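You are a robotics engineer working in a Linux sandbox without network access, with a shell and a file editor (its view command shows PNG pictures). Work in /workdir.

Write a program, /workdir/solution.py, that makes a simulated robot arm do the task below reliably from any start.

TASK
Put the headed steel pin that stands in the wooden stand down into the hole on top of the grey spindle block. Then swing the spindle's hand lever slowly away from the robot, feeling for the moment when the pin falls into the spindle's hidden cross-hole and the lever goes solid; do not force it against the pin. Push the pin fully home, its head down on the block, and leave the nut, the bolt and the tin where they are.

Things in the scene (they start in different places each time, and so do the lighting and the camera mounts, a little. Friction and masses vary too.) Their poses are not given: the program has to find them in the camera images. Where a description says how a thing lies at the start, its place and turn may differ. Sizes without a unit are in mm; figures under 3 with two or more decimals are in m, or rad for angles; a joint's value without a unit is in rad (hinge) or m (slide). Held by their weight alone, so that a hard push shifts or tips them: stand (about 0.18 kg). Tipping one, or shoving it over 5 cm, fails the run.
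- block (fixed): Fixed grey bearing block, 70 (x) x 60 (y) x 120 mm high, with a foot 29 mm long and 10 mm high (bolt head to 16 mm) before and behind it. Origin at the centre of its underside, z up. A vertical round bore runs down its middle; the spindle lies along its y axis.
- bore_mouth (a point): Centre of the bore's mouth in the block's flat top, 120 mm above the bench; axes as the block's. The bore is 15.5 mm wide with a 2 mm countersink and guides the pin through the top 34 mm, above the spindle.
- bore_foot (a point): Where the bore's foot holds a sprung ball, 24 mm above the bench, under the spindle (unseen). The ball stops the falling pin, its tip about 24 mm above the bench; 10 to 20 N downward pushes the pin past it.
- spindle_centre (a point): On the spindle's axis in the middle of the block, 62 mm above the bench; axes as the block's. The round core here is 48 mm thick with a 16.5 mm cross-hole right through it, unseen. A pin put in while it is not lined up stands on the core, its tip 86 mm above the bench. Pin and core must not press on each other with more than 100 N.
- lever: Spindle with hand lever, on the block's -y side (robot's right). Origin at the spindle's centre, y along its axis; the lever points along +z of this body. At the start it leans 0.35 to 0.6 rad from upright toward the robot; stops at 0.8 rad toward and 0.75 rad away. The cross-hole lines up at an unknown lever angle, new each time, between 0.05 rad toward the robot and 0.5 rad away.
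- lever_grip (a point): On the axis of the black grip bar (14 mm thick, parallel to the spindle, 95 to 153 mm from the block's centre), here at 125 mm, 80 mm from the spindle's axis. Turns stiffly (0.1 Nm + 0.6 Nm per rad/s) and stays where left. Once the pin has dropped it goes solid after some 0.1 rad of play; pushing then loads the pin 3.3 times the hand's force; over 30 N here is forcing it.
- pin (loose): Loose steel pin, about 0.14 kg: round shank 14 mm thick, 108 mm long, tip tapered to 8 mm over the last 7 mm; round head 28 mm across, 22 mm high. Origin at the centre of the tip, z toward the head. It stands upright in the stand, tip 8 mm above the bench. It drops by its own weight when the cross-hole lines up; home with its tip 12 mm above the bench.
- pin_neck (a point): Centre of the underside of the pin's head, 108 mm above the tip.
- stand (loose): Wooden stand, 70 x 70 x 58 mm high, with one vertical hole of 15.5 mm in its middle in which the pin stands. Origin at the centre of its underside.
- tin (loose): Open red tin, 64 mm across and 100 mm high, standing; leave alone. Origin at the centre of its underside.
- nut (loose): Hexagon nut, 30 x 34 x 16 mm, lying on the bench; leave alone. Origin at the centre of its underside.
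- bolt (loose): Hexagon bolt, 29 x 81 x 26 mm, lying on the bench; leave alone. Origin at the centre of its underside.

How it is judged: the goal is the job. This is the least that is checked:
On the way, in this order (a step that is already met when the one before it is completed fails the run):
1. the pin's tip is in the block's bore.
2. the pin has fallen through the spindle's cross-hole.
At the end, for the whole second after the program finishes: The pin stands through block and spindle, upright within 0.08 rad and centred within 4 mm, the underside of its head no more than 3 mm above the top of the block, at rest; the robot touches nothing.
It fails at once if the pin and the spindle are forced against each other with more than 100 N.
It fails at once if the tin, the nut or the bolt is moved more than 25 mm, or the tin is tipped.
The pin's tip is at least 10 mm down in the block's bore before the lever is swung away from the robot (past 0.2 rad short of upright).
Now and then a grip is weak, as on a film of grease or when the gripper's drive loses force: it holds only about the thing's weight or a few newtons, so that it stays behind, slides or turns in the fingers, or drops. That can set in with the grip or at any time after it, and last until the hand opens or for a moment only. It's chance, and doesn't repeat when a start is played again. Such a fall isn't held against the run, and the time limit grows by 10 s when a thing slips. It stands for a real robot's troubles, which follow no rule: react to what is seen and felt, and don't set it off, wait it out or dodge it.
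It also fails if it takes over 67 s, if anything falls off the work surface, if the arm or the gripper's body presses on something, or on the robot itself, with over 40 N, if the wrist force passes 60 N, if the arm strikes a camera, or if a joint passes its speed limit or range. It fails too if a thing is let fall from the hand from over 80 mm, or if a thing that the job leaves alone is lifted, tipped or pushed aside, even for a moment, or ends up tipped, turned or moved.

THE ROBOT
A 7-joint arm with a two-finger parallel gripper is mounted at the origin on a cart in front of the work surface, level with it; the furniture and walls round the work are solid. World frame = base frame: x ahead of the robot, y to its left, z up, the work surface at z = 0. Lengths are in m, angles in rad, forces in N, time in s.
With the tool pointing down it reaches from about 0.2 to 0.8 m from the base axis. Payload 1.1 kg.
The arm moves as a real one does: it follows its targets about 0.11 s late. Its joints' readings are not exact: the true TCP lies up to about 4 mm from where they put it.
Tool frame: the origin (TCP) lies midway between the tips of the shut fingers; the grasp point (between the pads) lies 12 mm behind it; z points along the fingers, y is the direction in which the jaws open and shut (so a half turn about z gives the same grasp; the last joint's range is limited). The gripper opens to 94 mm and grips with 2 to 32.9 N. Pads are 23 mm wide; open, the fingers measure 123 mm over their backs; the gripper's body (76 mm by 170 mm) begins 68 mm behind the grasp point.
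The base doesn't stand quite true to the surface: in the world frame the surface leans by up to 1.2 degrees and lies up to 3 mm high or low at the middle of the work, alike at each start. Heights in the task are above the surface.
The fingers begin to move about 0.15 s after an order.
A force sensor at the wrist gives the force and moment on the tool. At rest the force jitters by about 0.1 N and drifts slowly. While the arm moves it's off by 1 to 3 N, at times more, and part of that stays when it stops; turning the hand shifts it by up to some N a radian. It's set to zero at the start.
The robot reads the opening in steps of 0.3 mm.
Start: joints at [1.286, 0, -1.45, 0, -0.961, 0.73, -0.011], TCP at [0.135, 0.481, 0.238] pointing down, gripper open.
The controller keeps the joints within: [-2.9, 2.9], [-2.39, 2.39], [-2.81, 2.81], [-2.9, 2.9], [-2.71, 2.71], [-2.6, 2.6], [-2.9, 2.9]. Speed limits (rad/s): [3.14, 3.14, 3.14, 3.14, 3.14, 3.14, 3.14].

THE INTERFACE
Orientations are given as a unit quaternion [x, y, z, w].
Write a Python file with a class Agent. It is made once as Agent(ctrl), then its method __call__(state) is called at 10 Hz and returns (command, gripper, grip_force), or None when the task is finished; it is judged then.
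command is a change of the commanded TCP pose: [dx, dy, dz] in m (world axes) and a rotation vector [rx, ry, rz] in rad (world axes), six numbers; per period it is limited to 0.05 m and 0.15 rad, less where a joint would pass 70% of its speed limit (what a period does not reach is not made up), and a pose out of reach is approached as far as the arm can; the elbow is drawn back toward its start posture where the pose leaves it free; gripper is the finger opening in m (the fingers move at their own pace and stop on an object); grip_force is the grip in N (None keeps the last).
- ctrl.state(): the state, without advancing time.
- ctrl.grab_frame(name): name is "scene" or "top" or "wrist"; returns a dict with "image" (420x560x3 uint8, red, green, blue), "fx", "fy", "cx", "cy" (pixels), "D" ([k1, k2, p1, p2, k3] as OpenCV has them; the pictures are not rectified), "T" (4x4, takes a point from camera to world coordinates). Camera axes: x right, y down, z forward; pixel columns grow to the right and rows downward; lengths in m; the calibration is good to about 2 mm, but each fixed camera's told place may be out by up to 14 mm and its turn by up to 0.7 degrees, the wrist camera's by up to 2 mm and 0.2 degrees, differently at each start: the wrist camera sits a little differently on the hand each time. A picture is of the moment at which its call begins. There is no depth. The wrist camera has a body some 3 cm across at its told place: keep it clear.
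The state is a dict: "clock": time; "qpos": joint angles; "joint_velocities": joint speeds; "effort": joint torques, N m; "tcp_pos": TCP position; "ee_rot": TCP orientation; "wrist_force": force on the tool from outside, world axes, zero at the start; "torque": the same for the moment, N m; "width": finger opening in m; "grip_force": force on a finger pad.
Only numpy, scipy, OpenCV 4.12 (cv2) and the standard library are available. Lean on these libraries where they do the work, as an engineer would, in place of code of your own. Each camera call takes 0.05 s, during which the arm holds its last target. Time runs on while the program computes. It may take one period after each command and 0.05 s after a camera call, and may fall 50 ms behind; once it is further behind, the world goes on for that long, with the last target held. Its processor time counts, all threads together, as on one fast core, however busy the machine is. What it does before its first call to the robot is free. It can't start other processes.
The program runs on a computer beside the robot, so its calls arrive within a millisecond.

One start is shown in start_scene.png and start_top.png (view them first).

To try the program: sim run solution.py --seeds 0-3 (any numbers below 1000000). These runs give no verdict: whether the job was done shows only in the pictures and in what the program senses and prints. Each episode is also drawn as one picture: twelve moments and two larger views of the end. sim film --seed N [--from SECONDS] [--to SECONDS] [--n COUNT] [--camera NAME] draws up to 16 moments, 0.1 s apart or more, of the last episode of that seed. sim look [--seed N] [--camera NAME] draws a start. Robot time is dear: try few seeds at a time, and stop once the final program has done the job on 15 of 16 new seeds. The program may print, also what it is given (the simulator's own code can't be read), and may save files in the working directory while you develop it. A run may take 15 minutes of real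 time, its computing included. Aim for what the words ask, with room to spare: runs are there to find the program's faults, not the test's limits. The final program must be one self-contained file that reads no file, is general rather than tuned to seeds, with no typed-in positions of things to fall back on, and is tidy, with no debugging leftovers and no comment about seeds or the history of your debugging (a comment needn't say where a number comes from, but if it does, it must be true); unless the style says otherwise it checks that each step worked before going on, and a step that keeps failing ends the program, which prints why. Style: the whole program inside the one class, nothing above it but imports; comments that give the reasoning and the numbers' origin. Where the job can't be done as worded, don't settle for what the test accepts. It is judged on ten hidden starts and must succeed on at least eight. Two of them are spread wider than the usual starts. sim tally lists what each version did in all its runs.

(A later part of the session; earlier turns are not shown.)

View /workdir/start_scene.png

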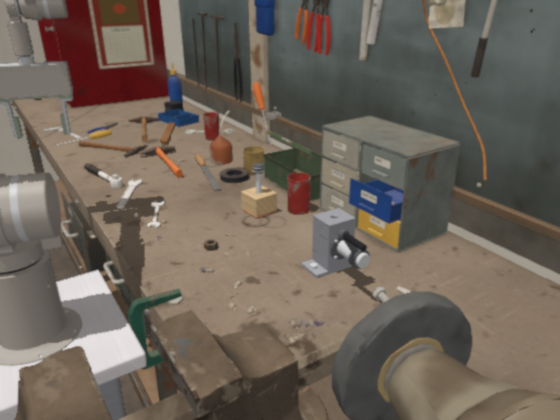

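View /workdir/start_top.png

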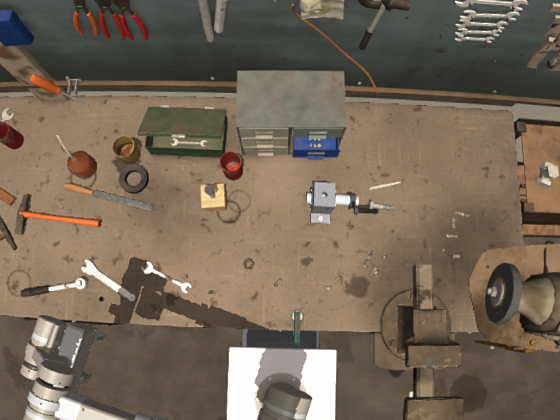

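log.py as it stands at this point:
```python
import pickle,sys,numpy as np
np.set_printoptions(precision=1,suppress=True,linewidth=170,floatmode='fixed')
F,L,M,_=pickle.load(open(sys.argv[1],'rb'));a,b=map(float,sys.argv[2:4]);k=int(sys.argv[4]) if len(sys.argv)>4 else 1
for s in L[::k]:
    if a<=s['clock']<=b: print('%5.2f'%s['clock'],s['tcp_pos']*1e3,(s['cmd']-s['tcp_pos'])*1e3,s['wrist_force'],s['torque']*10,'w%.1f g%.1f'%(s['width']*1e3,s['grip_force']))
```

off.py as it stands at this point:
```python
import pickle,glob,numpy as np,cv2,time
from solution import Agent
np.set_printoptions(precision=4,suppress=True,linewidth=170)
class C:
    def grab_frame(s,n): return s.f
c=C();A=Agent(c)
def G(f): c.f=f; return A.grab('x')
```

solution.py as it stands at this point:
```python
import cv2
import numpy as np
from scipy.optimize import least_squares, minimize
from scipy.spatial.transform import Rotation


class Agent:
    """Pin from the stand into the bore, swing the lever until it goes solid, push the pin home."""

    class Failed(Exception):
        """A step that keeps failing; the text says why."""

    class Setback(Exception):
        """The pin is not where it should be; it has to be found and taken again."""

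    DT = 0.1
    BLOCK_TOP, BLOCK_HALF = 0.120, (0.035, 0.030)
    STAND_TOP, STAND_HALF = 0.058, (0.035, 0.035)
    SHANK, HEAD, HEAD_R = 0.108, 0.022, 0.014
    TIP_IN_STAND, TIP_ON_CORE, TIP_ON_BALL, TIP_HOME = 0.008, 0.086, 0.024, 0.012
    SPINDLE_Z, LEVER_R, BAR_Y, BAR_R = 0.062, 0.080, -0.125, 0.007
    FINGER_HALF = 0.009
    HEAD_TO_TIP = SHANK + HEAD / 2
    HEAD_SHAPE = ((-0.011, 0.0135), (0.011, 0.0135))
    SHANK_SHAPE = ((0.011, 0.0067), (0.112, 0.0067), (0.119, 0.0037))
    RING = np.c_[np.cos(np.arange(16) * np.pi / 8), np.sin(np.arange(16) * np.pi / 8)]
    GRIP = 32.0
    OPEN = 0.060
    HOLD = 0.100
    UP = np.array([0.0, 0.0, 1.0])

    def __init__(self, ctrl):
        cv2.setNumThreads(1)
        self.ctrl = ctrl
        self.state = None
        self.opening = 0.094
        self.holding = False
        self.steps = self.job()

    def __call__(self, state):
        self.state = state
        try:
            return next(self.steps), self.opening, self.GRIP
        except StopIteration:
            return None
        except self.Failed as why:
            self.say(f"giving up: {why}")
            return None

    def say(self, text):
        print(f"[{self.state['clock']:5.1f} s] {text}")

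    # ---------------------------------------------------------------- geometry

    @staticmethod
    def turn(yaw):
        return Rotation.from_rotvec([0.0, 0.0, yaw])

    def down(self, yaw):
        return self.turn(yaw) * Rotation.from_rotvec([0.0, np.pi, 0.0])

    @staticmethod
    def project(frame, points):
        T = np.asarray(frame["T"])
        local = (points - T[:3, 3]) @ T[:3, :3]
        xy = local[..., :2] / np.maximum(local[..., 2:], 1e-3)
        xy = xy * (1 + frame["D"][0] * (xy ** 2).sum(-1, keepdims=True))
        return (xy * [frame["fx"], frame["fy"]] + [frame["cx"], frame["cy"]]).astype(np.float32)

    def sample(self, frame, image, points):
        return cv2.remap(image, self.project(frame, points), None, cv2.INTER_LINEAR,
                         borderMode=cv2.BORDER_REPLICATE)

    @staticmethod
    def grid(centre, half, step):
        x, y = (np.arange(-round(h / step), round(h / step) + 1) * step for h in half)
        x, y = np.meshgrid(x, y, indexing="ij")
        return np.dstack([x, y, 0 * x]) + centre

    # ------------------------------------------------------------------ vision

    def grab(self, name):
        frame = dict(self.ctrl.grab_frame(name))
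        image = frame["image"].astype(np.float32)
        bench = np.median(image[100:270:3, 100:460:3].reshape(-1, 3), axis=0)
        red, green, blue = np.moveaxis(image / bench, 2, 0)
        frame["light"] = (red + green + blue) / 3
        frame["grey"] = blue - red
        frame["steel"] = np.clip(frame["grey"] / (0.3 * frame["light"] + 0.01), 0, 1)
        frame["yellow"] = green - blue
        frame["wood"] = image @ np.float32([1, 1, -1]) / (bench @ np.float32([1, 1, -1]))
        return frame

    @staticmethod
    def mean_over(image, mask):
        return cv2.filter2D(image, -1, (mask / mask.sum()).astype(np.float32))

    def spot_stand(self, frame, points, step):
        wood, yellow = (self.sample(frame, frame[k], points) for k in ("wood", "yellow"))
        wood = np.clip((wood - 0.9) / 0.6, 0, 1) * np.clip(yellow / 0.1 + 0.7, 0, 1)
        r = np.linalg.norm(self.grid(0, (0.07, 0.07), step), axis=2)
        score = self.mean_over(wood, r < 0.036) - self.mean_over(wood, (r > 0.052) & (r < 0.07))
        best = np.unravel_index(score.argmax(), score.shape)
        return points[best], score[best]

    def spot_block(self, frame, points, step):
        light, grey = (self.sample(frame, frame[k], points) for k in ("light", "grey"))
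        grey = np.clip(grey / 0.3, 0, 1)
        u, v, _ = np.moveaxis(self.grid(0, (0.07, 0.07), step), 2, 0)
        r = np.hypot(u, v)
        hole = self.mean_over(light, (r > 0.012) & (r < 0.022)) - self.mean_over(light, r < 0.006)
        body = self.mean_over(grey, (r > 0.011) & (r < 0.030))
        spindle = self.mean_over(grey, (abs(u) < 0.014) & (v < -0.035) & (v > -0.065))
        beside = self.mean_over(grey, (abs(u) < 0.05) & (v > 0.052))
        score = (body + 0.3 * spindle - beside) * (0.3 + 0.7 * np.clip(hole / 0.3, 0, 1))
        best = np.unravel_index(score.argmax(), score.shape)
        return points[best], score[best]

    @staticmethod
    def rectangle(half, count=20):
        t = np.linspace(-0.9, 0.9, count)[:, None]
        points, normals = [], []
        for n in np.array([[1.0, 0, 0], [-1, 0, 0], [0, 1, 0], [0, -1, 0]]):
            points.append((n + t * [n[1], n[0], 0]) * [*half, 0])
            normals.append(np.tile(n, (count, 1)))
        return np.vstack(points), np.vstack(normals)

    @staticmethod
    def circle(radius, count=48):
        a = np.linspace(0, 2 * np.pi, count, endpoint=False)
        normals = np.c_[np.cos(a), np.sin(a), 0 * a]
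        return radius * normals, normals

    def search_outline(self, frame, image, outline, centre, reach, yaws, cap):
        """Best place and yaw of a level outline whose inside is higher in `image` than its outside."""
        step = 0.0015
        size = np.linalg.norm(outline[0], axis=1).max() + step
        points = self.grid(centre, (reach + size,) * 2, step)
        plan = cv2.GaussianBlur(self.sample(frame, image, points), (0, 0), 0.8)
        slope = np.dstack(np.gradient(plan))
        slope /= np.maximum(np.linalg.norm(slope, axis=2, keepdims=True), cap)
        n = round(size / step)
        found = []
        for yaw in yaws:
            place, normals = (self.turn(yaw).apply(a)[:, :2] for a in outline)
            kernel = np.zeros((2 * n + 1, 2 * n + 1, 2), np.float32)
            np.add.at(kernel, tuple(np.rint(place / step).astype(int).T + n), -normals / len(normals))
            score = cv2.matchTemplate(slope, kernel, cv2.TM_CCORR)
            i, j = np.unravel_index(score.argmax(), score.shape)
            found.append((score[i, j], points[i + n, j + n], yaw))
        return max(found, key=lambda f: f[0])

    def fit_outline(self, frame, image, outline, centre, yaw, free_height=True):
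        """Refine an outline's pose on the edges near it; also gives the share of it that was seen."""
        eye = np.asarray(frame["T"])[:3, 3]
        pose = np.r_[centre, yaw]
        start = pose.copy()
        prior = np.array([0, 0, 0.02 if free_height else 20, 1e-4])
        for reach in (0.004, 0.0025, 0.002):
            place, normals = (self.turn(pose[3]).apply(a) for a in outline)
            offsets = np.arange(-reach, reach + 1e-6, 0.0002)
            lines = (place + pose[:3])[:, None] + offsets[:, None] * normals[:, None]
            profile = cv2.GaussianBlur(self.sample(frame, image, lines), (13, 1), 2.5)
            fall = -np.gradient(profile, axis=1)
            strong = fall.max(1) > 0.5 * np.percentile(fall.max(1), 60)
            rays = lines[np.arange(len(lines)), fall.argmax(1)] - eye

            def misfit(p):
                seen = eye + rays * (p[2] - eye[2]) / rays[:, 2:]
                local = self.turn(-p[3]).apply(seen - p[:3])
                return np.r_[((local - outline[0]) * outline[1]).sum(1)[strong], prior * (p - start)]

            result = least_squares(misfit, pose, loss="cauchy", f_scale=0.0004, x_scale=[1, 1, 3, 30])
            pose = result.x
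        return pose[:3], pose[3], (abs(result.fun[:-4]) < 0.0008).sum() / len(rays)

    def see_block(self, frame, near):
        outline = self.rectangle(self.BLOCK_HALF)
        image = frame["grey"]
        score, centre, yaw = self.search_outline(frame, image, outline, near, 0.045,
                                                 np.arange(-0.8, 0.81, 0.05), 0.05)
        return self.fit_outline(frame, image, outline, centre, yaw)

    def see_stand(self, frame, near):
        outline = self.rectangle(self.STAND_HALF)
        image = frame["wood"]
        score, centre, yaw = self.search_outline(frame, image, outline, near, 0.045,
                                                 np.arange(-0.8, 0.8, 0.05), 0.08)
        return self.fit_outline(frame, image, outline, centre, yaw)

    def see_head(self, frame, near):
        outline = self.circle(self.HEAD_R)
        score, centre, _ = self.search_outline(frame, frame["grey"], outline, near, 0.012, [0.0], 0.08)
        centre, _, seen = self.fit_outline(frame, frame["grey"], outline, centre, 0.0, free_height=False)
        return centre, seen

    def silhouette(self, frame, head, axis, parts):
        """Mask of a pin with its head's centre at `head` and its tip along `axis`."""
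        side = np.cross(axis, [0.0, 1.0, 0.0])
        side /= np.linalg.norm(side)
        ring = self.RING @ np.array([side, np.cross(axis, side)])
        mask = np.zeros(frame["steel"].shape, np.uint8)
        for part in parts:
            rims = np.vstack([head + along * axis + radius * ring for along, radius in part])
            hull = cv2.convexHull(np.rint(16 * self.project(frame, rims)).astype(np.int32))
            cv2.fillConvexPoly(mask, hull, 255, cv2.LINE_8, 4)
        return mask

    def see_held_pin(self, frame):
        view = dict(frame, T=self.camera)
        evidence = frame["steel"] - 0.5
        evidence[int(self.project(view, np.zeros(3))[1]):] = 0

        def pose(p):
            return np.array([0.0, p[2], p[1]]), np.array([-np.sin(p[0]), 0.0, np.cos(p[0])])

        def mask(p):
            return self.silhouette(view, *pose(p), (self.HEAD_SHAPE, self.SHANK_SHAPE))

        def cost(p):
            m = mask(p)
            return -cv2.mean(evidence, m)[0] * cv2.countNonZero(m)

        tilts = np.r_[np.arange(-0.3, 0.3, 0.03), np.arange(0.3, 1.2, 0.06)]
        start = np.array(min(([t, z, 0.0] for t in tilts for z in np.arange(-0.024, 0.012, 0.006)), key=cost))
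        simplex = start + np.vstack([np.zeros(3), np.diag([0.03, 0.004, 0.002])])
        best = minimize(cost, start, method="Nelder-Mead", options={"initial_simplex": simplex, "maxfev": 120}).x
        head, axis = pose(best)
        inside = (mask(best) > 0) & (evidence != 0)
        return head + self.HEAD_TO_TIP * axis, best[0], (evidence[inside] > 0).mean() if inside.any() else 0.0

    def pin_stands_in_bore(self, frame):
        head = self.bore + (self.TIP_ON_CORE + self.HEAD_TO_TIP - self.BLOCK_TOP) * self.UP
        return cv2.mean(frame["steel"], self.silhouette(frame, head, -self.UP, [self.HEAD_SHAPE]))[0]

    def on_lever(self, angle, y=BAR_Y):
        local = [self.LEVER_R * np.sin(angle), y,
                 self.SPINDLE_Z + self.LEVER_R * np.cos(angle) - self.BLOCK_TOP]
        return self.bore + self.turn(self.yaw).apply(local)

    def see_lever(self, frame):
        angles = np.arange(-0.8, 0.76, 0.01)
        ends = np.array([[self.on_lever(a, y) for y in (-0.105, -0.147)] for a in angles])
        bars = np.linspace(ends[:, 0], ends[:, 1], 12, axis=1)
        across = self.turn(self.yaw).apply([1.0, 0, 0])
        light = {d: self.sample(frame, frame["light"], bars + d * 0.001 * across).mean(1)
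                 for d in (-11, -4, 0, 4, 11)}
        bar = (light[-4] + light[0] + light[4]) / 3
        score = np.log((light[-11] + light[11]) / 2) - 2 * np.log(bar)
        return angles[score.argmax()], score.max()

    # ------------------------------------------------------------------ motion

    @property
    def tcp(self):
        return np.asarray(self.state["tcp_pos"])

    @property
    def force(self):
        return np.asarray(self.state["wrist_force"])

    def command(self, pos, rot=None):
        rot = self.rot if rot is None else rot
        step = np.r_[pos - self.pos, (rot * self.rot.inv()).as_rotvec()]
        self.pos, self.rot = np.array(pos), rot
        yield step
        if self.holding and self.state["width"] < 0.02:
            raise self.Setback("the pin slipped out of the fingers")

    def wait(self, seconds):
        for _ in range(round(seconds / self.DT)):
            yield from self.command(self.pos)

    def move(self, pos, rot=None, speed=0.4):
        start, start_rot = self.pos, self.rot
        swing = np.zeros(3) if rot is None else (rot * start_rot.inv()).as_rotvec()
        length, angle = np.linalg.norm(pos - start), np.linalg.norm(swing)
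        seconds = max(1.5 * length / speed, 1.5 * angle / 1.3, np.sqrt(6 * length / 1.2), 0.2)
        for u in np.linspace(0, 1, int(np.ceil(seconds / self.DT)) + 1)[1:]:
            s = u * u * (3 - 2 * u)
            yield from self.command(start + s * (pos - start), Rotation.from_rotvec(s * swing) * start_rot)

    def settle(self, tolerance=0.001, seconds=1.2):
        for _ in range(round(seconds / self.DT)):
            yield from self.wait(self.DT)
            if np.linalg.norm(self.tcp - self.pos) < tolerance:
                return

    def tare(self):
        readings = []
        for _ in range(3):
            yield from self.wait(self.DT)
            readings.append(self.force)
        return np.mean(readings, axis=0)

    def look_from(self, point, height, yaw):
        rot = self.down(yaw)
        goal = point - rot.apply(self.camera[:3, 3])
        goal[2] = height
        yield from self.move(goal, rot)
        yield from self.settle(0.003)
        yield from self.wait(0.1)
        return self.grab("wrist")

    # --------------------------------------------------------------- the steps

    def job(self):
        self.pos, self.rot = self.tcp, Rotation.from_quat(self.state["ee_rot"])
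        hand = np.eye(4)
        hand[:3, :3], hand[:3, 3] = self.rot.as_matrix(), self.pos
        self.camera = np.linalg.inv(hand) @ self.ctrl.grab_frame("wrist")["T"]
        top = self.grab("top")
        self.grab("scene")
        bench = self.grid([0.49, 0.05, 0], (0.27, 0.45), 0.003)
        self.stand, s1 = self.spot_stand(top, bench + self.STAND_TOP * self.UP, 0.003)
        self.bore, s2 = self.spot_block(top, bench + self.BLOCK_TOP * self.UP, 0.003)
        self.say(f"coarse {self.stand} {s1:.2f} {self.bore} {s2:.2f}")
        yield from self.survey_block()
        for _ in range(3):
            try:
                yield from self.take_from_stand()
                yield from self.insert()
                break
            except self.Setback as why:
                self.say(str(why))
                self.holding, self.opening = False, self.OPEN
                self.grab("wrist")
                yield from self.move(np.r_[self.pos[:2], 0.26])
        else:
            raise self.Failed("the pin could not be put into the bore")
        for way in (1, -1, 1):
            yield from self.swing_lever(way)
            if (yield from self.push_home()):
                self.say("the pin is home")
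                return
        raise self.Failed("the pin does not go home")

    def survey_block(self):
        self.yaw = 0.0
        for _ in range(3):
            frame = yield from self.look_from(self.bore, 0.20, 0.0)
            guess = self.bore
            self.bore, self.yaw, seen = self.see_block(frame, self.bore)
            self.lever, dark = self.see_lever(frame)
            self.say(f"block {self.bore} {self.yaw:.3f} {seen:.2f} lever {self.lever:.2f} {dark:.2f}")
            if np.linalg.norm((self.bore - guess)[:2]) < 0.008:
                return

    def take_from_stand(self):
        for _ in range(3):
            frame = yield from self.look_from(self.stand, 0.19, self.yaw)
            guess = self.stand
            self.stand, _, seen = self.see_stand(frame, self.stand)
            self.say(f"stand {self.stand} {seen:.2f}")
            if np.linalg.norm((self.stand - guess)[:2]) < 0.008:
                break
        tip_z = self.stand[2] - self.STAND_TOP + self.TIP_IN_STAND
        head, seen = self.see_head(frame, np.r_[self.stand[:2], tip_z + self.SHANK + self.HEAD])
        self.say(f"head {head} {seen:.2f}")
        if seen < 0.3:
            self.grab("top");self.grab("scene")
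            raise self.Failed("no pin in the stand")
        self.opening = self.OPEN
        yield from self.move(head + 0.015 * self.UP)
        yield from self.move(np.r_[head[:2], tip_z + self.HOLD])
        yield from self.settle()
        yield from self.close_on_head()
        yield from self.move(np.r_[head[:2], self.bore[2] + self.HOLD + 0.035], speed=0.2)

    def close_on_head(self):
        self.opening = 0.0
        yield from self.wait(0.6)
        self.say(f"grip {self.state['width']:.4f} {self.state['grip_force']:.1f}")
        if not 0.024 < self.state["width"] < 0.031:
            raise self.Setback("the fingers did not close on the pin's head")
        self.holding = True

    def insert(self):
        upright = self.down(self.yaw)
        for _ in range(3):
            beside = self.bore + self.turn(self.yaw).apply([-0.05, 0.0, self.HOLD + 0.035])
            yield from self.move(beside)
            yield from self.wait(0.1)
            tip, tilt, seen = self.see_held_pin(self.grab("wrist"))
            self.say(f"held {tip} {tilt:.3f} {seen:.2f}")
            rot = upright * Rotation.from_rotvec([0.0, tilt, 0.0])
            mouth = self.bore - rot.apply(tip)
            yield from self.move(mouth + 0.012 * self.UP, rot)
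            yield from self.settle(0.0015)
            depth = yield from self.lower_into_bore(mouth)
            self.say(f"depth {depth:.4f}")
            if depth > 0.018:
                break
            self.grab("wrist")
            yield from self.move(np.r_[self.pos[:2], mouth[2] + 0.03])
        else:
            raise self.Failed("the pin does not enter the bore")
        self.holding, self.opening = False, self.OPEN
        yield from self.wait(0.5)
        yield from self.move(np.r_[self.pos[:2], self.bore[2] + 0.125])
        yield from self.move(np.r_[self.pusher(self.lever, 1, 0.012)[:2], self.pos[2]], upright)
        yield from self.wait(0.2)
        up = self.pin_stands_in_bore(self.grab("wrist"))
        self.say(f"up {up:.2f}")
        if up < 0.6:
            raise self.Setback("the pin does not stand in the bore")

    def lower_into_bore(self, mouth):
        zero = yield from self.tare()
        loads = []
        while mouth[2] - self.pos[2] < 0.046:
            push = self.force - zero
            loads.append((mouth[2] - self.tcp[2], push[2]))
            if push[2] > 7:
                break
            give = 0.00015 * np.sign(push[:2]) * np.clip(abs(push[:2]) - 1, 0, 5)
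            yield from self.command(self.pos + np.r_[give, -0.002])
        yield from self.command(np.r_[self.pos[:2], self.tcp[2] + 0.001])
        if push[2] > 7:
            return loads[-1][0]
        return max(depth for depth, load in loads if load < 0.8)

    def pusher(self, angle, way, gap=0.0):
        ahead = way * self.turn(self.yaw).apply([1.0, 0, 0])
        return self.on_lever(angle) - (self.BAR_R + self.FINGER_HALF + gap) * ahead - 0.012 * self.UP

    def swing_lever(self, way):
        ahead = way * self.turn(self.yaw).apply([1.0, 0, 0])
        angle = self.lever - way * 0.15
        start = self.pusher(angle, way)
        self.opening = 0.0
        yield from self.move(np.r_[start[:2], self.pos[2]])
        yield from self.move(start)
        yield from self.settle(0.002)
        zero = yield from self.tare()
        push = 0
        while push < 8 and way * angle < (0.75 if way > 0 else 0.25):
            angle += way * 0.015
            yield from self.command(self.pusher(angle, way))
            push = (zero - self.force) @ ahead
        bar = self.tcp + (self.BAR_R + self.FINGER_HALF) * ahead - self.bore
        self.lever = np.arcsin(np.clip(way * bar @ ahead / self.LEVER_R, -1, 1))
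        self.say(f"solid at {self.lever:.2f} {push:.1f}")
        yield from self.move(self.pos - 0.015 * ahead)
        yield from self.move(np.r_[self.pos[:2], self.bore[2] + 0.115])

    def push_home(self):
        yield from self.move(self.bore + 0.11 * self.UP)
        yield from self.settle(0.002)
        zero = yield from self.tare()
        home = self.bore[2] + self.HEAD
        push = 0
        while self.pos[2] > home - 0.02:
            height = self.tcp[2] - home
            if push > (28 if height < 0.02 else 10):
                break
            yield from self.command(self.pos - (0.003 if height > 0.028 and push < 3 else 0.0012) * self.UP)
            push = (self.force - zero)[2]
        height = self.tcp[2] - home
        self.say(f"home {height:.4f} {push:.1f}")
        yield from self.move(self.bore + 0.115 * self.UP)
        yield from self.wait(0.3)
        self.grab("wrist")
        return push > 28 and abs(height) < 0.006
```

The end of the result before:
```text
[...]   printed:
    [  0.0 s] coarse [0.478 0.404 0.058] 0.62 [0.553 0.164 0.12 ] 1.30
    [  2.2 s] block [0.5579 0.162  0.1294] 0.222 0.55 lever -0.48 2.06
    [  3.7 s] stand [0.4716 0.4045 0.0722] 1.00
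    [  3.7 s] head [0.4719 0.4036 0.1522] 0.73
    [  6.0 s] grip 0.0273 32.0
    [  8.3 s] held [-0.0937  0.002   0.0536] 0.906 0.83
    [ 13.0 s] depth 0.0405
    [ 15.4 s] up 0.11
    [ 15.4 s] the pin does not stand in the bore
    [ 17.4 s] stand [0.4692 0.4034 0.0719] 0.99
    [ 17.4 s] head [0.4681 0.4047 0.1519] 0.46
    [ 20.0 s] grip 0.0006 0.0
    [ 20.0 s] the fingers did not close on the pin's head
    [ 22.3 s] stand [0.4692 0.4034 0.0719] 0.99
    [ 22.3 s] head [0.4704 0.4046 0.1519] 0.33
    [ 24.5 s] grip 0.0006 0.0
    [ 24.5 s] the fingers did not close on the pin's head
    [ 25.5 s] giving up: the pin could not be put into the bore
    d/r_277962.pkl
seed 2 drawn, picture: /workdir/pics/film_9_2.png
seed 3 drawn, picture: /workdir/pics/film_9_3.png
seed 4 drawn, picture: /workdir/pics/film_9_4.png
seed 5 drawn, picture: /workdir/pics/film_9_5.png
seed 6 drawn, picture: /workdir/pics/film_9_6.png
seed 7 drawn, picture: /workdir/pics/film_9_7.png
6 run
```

```bash
cd /workdir; python3 - <<'E'
import pickle,cv2,numpy as np
I=[]
for n in ('271950','286267','282482','259424'):
    F,L,M,V=pickle.load(open(f'd/r_{n}.pkl','rb'))
    th=[t for t,m in M if m.startswith('held')][0];tu=[t for t,m in M if m.startswith('up')][0]
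    hs=[t for t,m in M if m.startswith('head')]
    I.append(np.hstack([[f for f in F if f['st']['clock']==t][0]['image'][...,::-1] for t in (hs[0],th,tu)]))
cv2.imwrite('m.png',np.vstack(I))
E
python3 log.py d/r_259424.pkl 5.8 7.6
```

View /workdir/m.png

```text
 5.84 [601.1 269.2 120.7] [-0.0 -0.5 -0.8] [ 1.7 -0.4  0.3] [-0.2 -1.1  0.1] w60.0 g0.0
 5.94 [601.3 269.3 120.6] [-0.2 -0.6 -0.8] [ 1.6 -0.3  0.0] [-0.2 -1.0  0.2] w60.0 g0.0
 6.04 [601.3 269.3 120.7] [-0.3 -0.6 -0.8] [ 1.9 -0.6  0.1] [-0.3 -1.1  0.3] w55.7 g0.0
 6.14 [601.4 269.3 120.6] [-0.3 -0.7 -0.8] [ 1.7 -0.2  0.1] [-0.2 -0.9  0.3] w38.0 g0.0
 6.24 [601.4 269.3 120.6] [-0.4 -0.7 -0.8] [ 1.5 -0.4  0.3] [ 0.0 -0.9  0.2] w27.3 g32.0
 6.34 [601.4 269.3 120.6] [-0.4 -0.7 -0.8] [ 1.6 -0.4  0.3] [-0.1 -0.7  0.4] w27.3 g32.0
 6.44 [601.5 269.4 120.6] [-0.4 -0.7  2.5] [ 1.8 -0.3  0.1] [ 0.3 -0.8  0.4] w27.8 g5.4
 6.54 [601.5 269.4 120.6] [-0.4 -0.7 11.4] [ 1.7 -0.1  0.1] [ 0.5 -0.8  0.2] w27.8 g3.9
 6.64 [600.9 269.1 120.7] [ 0.2 -0.5 24.7] [2.1 0.1 0.1] [ 0.5 -1.0  0.3] w27.8 g3.9
 6.74 [598.2 268.0 124.5] [ 2.8  0.7 37.3] [ 0.9 -0.6 -1.1] [ 1.0 -0.5  0.4] w27.8 g3.9
 6.84 [599.0 268.1 138.8] [ 2.0  0.5 41.4] [ 1.9 -0.6 -1.8] [ 0.2 -0.8  0.3] w27.8 g3.9
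 6.94 [600.8 268.5 158.9] [ 0.3  0.1 25.7] [ 1.7  0.3 -0.9] [ 0.1 -0.9  0.2] w7.5 g0.0
 7.09 [602.9 269.5 182.3] [-1.8 -0.8 13.7] [ 1.4 -0.5  0.8] [-0.1 -1.1  0.2] w0.6 g0.0
 7.19 [601.3 268.7 186.5] [-0.2 -0.1 25.2] [ 1.4 -0.2 -0.3] [-0.2 -0.7  0.3] w4.9 g0.0
 7.29 [600.4 268.4 195.5] [ 0.6  0.3 33.1] [ 1.7 -0.6 -0.6] [-0.1 -0.8  0.2] w22.6 g0.0
 7.39 [601.0 268.6 211.2] [ 0.1  0.0 33.0] [ 2.3 -1.5 -0.5] [-0.1 -0.9  0.3] w42.6 g0.0
 7.49 [601.6 268.9 228.9] [-0.5 -0.2 26.7] [ 2.6 -0.2  0.0] [ 0.0 -0.9  0.2] w57.4 g0.0
 7.59 [601.9 269.0 244.7] [-0.8 -0.3 15.3] [ 1.8 -0.8  0.1] [-0.0 -0.7  0.3] w59.7 g0.0
```

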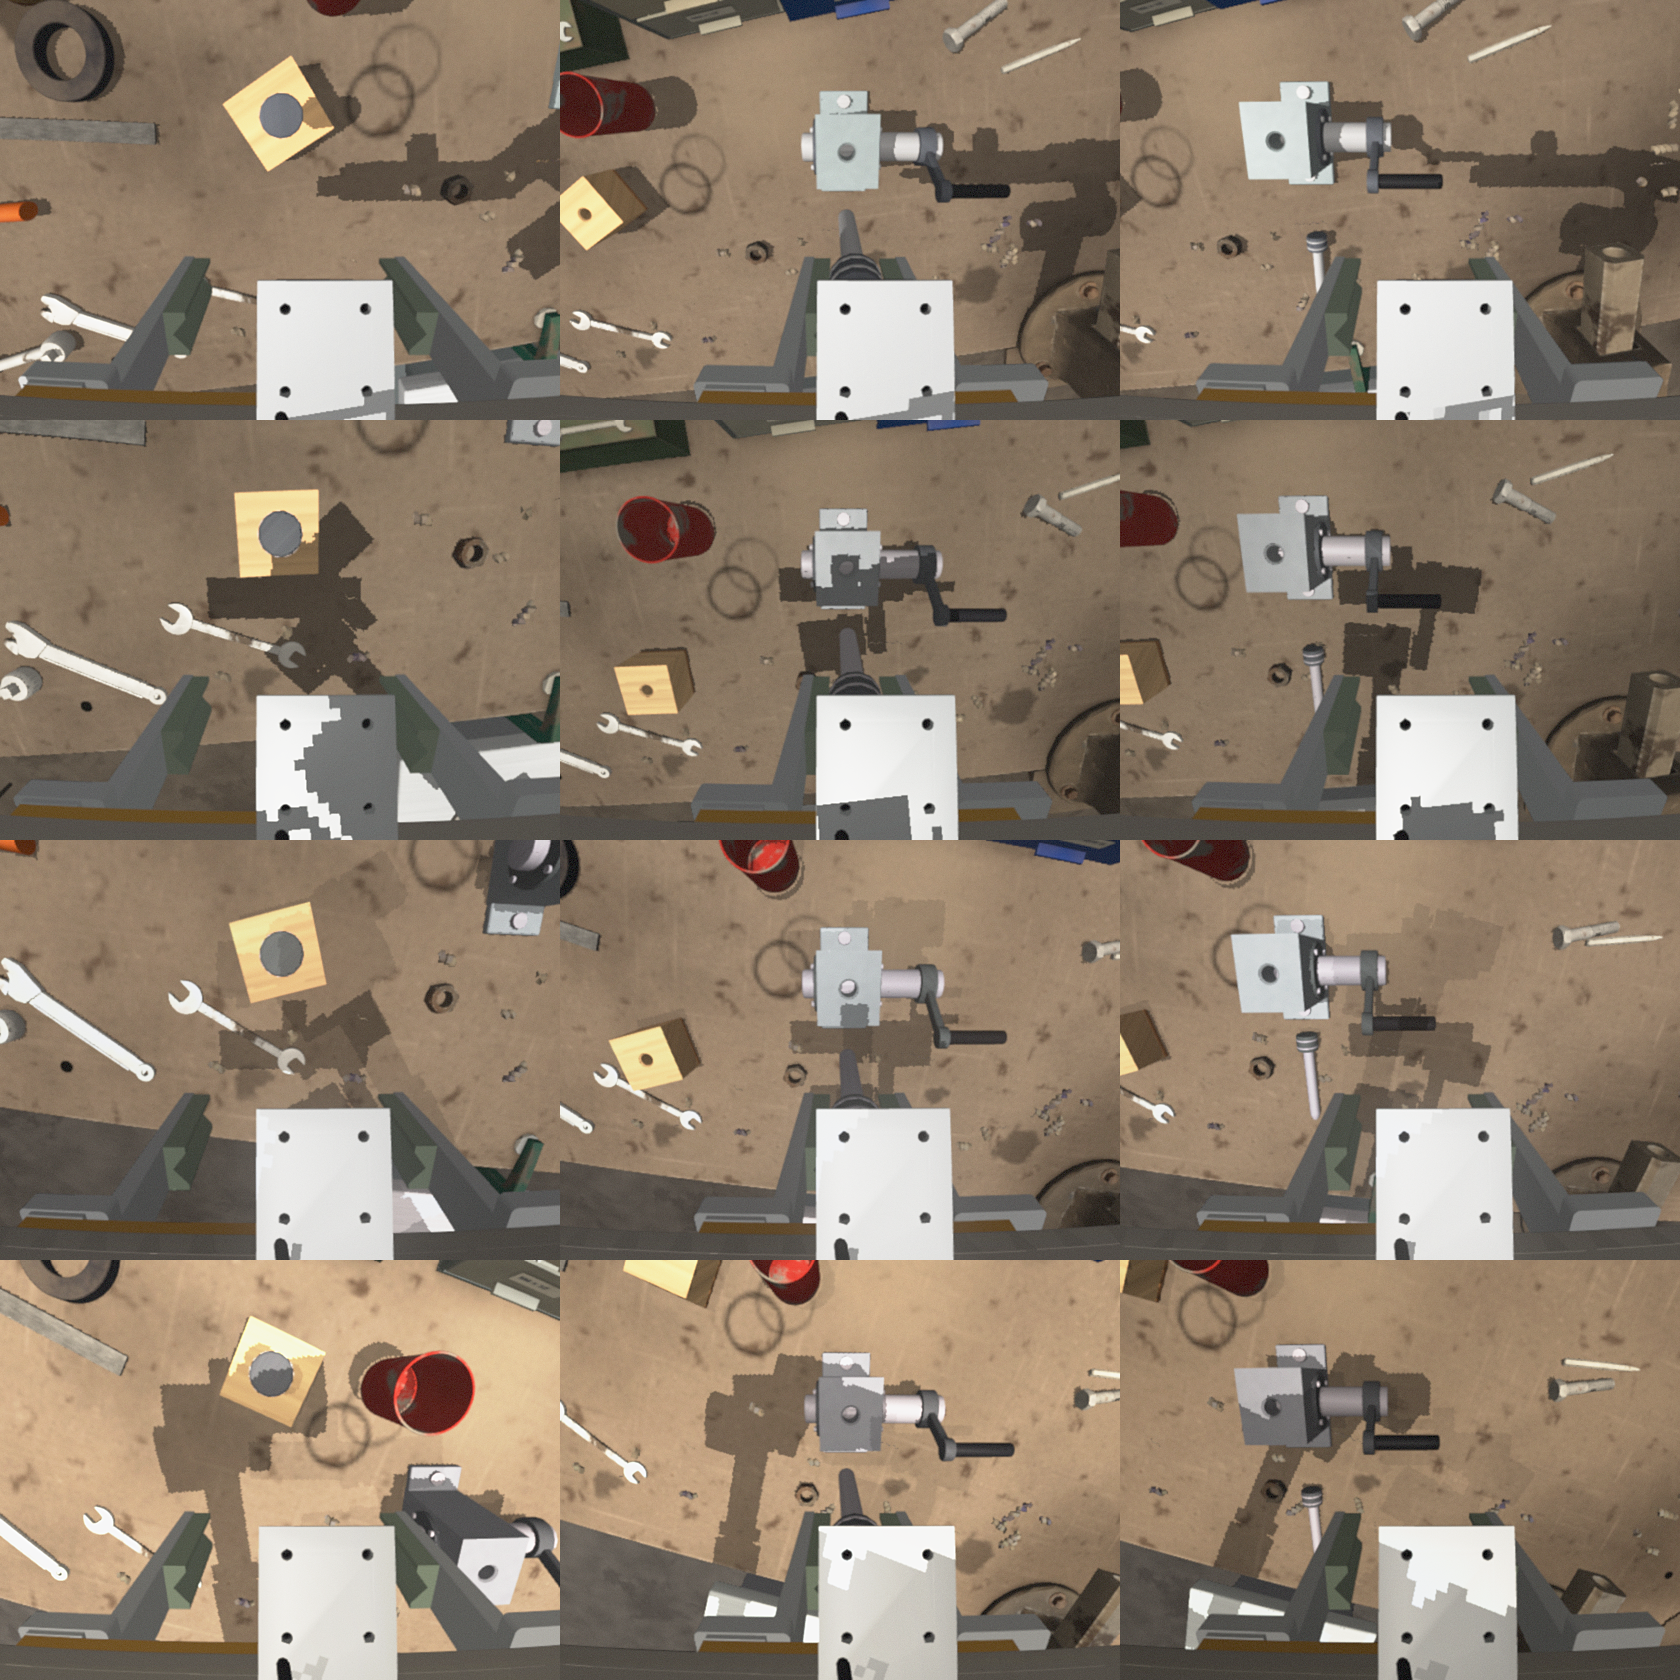

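```bash
cd /workdir; cat >> off.py <<'E'
def draw(f,c,y,o,k=4,h=80):
    P=A.project(f,A.turn(y).apply(o[0])+c);m=P.mean(0).astype(int)-h;m=np.maximum(m,0)
    im=cv2.resize(f['image'][m[1]:m[1]+2*h,m[0]:m[0]+2*h,::-1],None,fx=k,fy=k,interpolation=cv2.INTER_CUBIC)
    for p in (P-m+.5)*k-.5: cv2.circle(im,tuple(p.round().astype(int)),1,(0,0,255),-1)
    return im
def tile(I,n):
    I=list(I)
    while len(I)%n:I.append(I[0]*0)
    cv2.imwrite('m.png',np.vstack([np.hstack(I[k:k+n]) for k in range(0,len(I),n)]))
def frames(n,key):
    F,L,M,V=pickle.load(open(n,'rb'))
    return [([f for f in F if f['st']['clock']==t][-1],m,V) for t,m in M if m.startswith(key)]
E
cat > blk.py <<'E'
from off import *
I=[]
for n in sorted(glob.glob('d/r_*')):
    for f,m,V in frames(n,'block'):
        f=G(f);c,y,s=A.see_block(f,V['bore']*[1,1,0]+[0.01,0.01,.12]);A.bore,A.yaw=c,y;print(n,c,round(y,3),s,f['T'][:2,3]-c[:2],np.round(A.see_lever(f),2))
        o=np.vstack([A.rectangle(A.BLOCK_HALF)[0],A.circle(.00975,16)[0]])
        I.append(draw(f,c,y,[o],3,70))
tile(I,4)
E
python3 blk.py
```

View /workdir/m.png

```text
d/r_259424.pkl [0.5097 0.0426 0.1246] 0.313 0.5375 [-0.0062 -0.0041] [-0.47  2.13]
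d/r_263668.pkl [0.5451 0.073  0.1279] 0.013 0.5875 [-0.0025  0.0044] [-0.36  2.15]
d/r_271950.pkl [ 0.5792 -0.0468  0.1249] -0.145 0.65 [0.0148 0.0071] [-0.39  1.91]
d/r_271950.pkl [ 0.5844 -0.0475  0.1243] -0.146 0.65 [-0.0044  0.0009] [-0.47  1.98]
d/r_277962.pkl [0.558  0.162  0.1293] 0.222 0.5375 [-0.0063  0.0023] [-0.49  2.06]
d/r_278654.pkl [0.626  0.0054 0.1258] -0.129 0.7125 [-0.014  0.018] [-0.46  1.48]
d/r_278654.pkl [0.6259 0.0052 0.1251] -0.13 0.6125 [0.002 0.   ] [-0.46  1.5 ]
d/r_282482.pkl [0.5608 0.0979 0.126 ] 0.155 0.6 [-0.0181  0.0064] [-0.62  1.83]
d/r_282482.pkl [0.5576 0.0973 0.1251] 0.157 0.7125 [0.0032 0.001 ] [-0.57  1.81]
d/r_286267.pkl [0.5876 0.0283 0.1262] -0.084 0.7 [ 0.0004 -0.0049] [-0.57  2.28]
```

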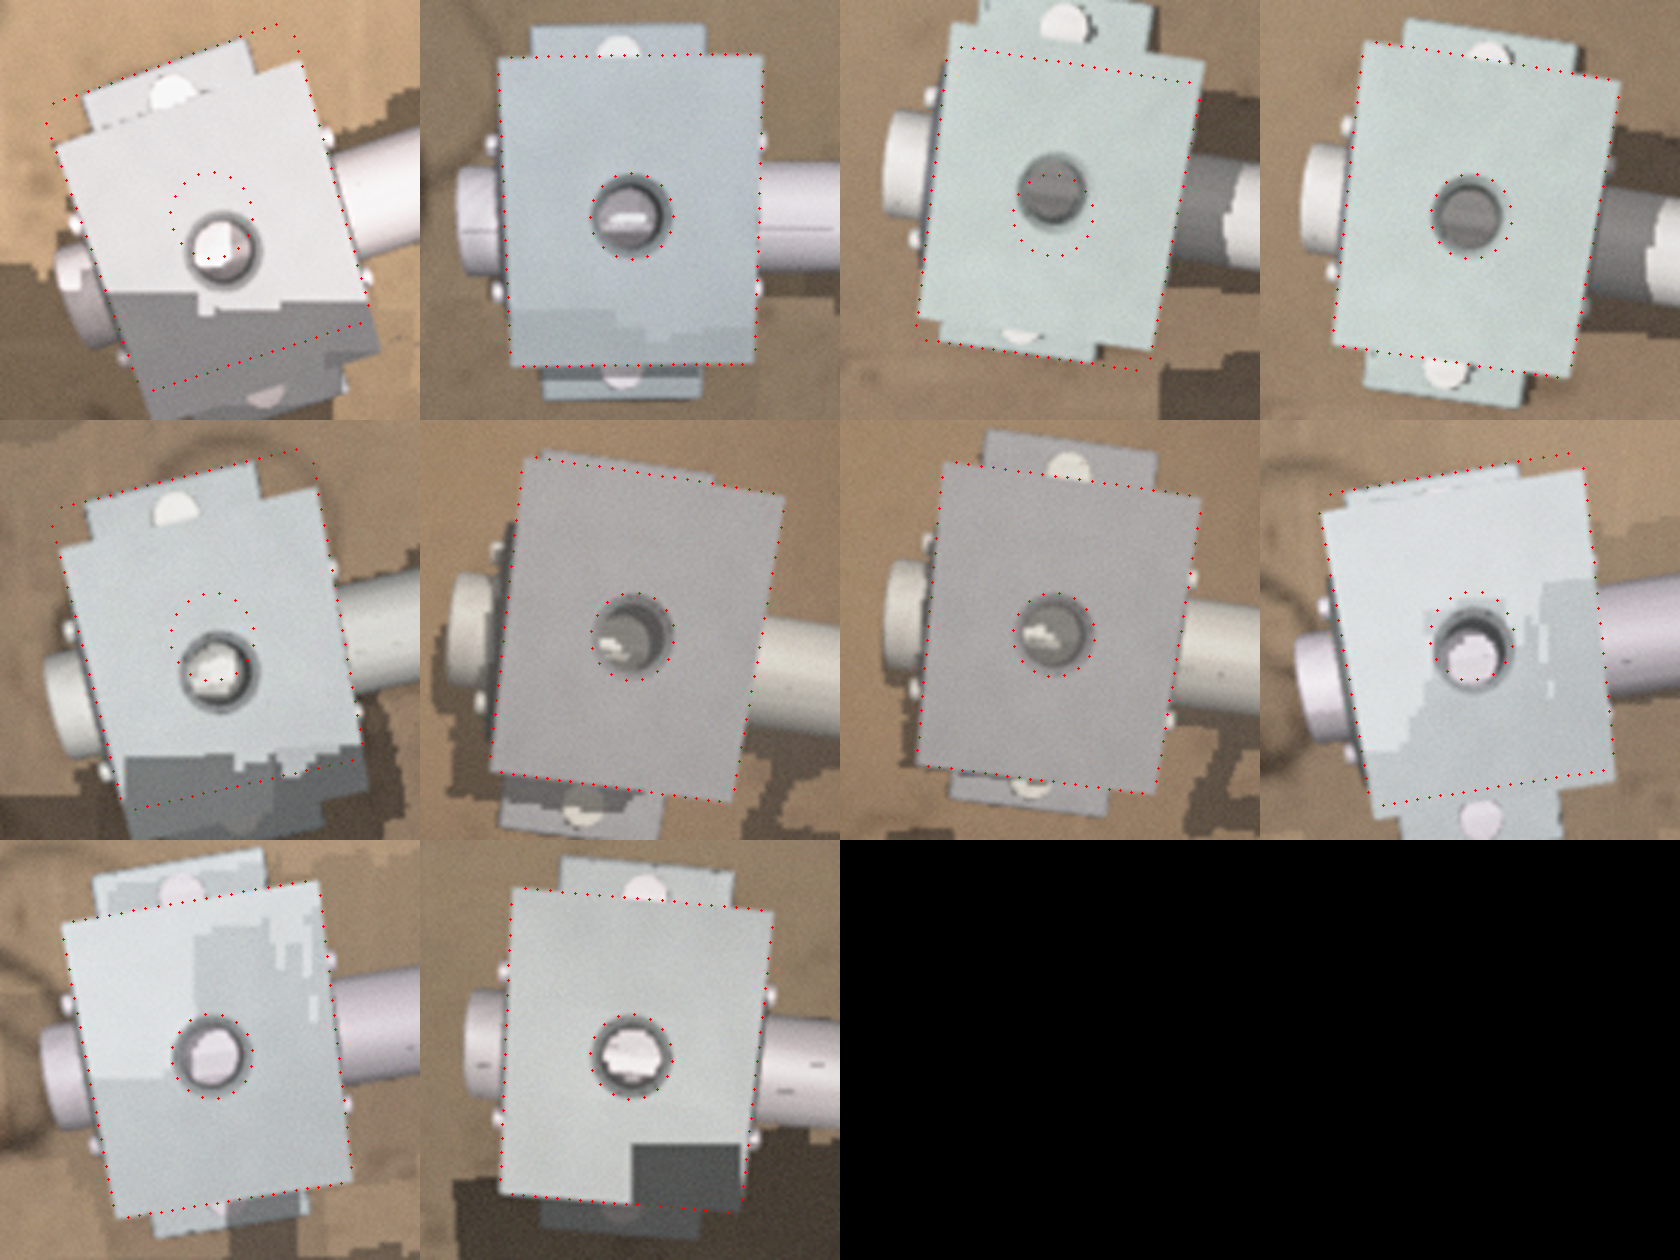

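```bash
cd /workdir; python3 - <<'E'
s=open('solution.py').read()
a=s.index('    @staticmethod\n    def rectangle');b=s.index('    @staticmethod\n    def circle')
s=s[:a]+'''    @staticmethod
    def rectangle(half, skip=(0.0, 0.0)):
        """Points and outward normals of a rectangle, less the middle share `skip` of its x and y faces."""
        points, normals = [], []
        for n in np.array([[1.0, 0, 0], [-1, 0, 0], [0, 1, 0], [0, -1, 0]]):
            t = np.linspace(skip[0] if n[0] else skip[1], 0.95, 10)
            t = np.r_[t, -t][:, None]
            points.append((n + t * [n[1], n[0], 0]) * [*half, 0])
            normals.append(np.tile(n, (len(t), 1)))
        return np.vstack(points), np.vstack(normals)

'''+s[b:]
a=s.index('    def search_outline');b=s.index('    def fit_outline')
s=s[:a]+'''    def search_outline(self, frame, cues, centre, reach, yaws):
        """Best place and yaw for level outlines; each cue is (image, outline), the image higher inside."""
        step = 0.0012
        n = round(max(np.linalg.norm(outline[0], axis=1).max() for _, outline in cues) / step) + 1
        points = self.grid(centre, (reach + n * step,) * 2, step)
        slopes = []
        for image, _ in cues:
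            plan = cv2.GaussianBlur(self.sample(frame, image, points), (0, 0), 1.0)
            slope = np.dstack(np.gradient(plan))
            slopes.append(slope / np.maximum(np.linalg.norm(slope, axis=2, keepdims=True), 0.06))
        slopes = np.dstack(slopes)
        found = []
        for yaw in yaws:
            kernel = np.zeros((2 * n + 1, 2 * n + 1, len(cues), 2), np.float32)
            for k, (_, outline) in enumerate(cues):
                place, normals = (self.turn(yaw).apply(a)[:, :2] for a in outline)
                cells = tuple(np.rint(place / step).astype(int).T + n)
                np.add.at(kernel[:, :, k], cells, -normals / len(normals))
            score = cv2.matchTemplate(slopes, kernel.reshape(2 * n + 1, 2 * n + 1, -1), cv2.TM_CCORR)
            i, j = np.unravel_index(score.argmax(), score.shape)
            found.append((score[i, j], points[i + n, j + n], yaw))
        return max(found, key=lambda f: f[0])[1:]

'''+s[b:]
a=s.index('    def see_block');b=s.index('    def silhouette')
s=s[:a]+'''    def see_block(self, frame, near):
        top, rim = self.rectangle(self.BLOCK_HALF, (0.76, 0.55)), self.circle(0.0092)
        dark = -np.log(frame["light"] + 0.05)
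        centre, yaw = self.search_outline(frame, [(frame["steel"], top), (dark, rim)], near, 0.045,
                                          np.arange(-0.9, 0.91, 0.05))
        centre, yaw, seen = self.fit_outline(frame, frame["grey"], top, centre, yaw)
        hole, _ = self.search_outline(frame, [(dark, rim)], centre, 0.01, [0.0])
        return centre, yaw, seen, np.linalg.norm(hole - centre)

    def see_stand(self, frame, near):
        top = self.rectangle(self.STAND_HALF)
        centre, yaw = self.search_outline(frame, [(frame["wood"], top)], near, 0.045, np.arange(-0.8, 0.8, 0.05))
        return self.fit_outline(frame, frame["wood"], top, centre, yaw)

    def see_head(self, frame, near):
        rim = self.circle(self.HEAD_R)
        centre, _ = self.search_outline(frame, [(frame["steel"], rim)], near, 0.008, [0.0])
        centre, _, _ = self.fit_outline(frame, frame["steel"], rim, centre, 0.0, free_height=False)
        inside, outside = (self.sample(frame, frame["steel"], (centre + k * rim[0])[None]).mean() for k in (0.75, 1.2))
        return centre, inside - outside

'''+s[b:]
s=s.replace("0.5 * np.percentile","0.3 * np.percentile")
s=s.replace('''        evidence = frame["steel"] - 0.5
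        evidence[int(self.project(view, np.zeros(3))[1]):] = 0
''','''        column, row = self.project(view, np.zeros(3)).astype(int) - [0, 4]
        _, parts = cv2.connectedComponents((cv2.blur(frame["steel"], (3, 3)) > 0.45).astype(np.uint8))
        joined = cv2.dilate((parts == parts[row, column]).astype(np.uint8), np.ones((3, 3), np.uint8))
        evidence = frame["steel"] * joined - 0.5
        evidence[row:] = 0
''')
open('solution.py','w').write(s)
E
sed -i 's/c,y,s=A.see_block/c,y,s,e=A.see_block/; s/round(y,3),s,/round(y,3),s,round(e,4),/' blk.py; python3 blk.py
cat > hd.py <<'E'
from off import *
from scipy.spatial.transform import Rotation as R
A.camera=np.array([[0.0002,0.9512,0.3086,-0.0835],[-1,0.0001,0.0001,0.0096],[0.0001,-0.3086,0.9512,-0.1528],[0,0,0,1]])
for n in sorted(glob.glob('d/r_*')):
    for f,m,V in frames(n,'head'):
        f=G(f);c,y,s=A.see_stand(f,V['stand']);h,t=A.see_head(f,c+[0,0,.08]);print(n,c,s,h-c,round(t,2))
    for f,m,V in frames(n,'held'):
        print('   held',A.see_held_pin(G(f)))
E
python3 hd.py
```

View /workdir/m.png

```text
d/r_259424.pkl [0.5015 0.0399 0.125 ] 0.317 1.0 0.0 [ 0.002  -0.0014] [-0.35  2.12]
d/r_263668.pkl [0.5451 0.0731 0.128 ] 0.013 1.0 0.0 [-0.0025  0.0043] [-0.36  2.15]
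d/r_271950.pkl [ 0.5845 -0.0475  0.1249] -0.144 0.95 0.0012 [0.0095 0.0078] [-0.47  1.97]
d/r_271950.pkl [ 0.5844 -0.0475  0.1245] -0.145 1.0 0.0012 [-0.0044  0.0009] [-0.47  1.98]
d/r_277962.pkl [0.5499 0.1603 0.1286] 0.223 1.0 0.0 [0.0017 0.004 ] [-0.37  2.07]
d/r_278654.pkl [0.6259 0.0054 0.1256] -0.129 0.925 0.0 [-0.0139  0.018 ] [-0.46  1.48]
d/r_278654.pkl [0.6258 0.0052 0.1257] -0.129 1.0 0.0 [ 0.0021 -0.0001] [-0.46  1.51]
d/r_282482.pkl [0.5575 0.0974 0.1255] 0.155 0.95 0.0012 [-0.0148  0.0069] [-0.56  1.79]
d/r_282482.pkl [0.5576 0.0973 0.1255] 0.156 0.9875 0.0 [0.0032 0.001 ] [-0.57  1.8 ]
d/r_286267.pkl [0.5876 0.0282 0.127 ] -0.084 1.0 0.0 [ 0.0004 -0.0049] [-0.57  2.25]
d/r_259424.pkl [0.6008 0.27   0.07  ] 1.0 [ 0.0006 -0.0014  0.08  ] 0.8
d/r_259424.pkl [0.6008 0.2701 0.0697] 1.0 [ 0.0003 -0.001   0.08  ] 0.83
d/r_259424.pkl [0.5982 0.2706 0.0698] 0.9875 [0.011  0.0086 0.08  ] 0.34
   held (array([0.0011, 0.0006, 0.1006]), np.float64(-0.009123959277663189), np.float64(0.9400521285838401))
d/r_263668.pkl [0.5006 0.2902 0.0705] 1.0 [ 0.0009 -0.0012  0.08  ] 1.0
d/r_263668.pkl [0.4996 0.287  0.0706] 1.0 [0.0055 0.0048 0.08  ] -0.0
d/r_263668.pkl [0.4995 0.2869 0.0707] 1.0 [ 0.0303 -0.0036  0.08  ] -0.0
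   held (array([-0.0003, -0.0005,  0.1008]), np.float64(0.002138927376834218), np.float64(0.9900249376558603))
d/r_271950.pkl [0.5573 0.2882 0.0708] 1.0 [-0.001  -0.0009  0.08  ] 1.0
d/r_271950.pkl [0.555  0.2872 0.0709] 1.0 [-0.001   0.0084  0.08  ] 0.0
d/r_271950.pkl [0.5549 0.2871 0.0708] 1.0 [0.001  0.0075 0.08  ] 0.0
   held (array([0.0013, 0.001 , 0.102 ]), np.float64(-0.011098115777214847), np.float64(0.9577345731191885))
d/r_277962.pkl [0.4716 0.4045 0.0721] 1.0 [-0.0006 -0.0011  0.08  ] 1.0
d/r_277962.pkl [0.4692 0.4034 0.072 ] 1.0 [-0.0059  0.012   0.08  ] -0.01
d/r_277962.pkl [0.4692 0.4034 0.072 ] 1.0 [-0.003  -0.0029  0.08  ] -0.0
   held (array([-0.0001,  0.0009,  0.0995]), np.float64(0.0007809931230579738), np.float64(0.9575389948006933))
d/r_278654.pkl [0.5988 0.3179 0.0709] 1.0 [-0.0007 -0.0021  0.08  ] 0.75
d/r_282482.pkl [0.4338 0.3293 0.0684] 1.0 [-0.     -0.0019  0.08  ] 0.99
d/r_282482.pkl [0.3969 0.2622 0.0979] 0.7875 [-0.0084 -0.0084  0.08  ] 0.0
   held (array([0.0006, 0.0006, 0.1017]), np.float64(-0.004638436726634736), np.float64(0.980688497061293))
d/r_286267.pkl [0.4545 0.3021 0.0706] 1.0 [-0.0004 -0.0006  0.08  ] 1.0
d/r_286267.pkl [0.4524 0.3015 0.0704] 1.0 [ 0.0024 -0.0012  0.08  ] 0.0
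d/r_286267.pkl [0.4523 0.3015 0.0705] 1.0 [-0.0059 -0.0082  0.08  ] -0.0
   held (array([-0.0011,  0.0005,  0.1029]), np.float64(0.00893950805050744), np.float64(0.9920760697305864))
```

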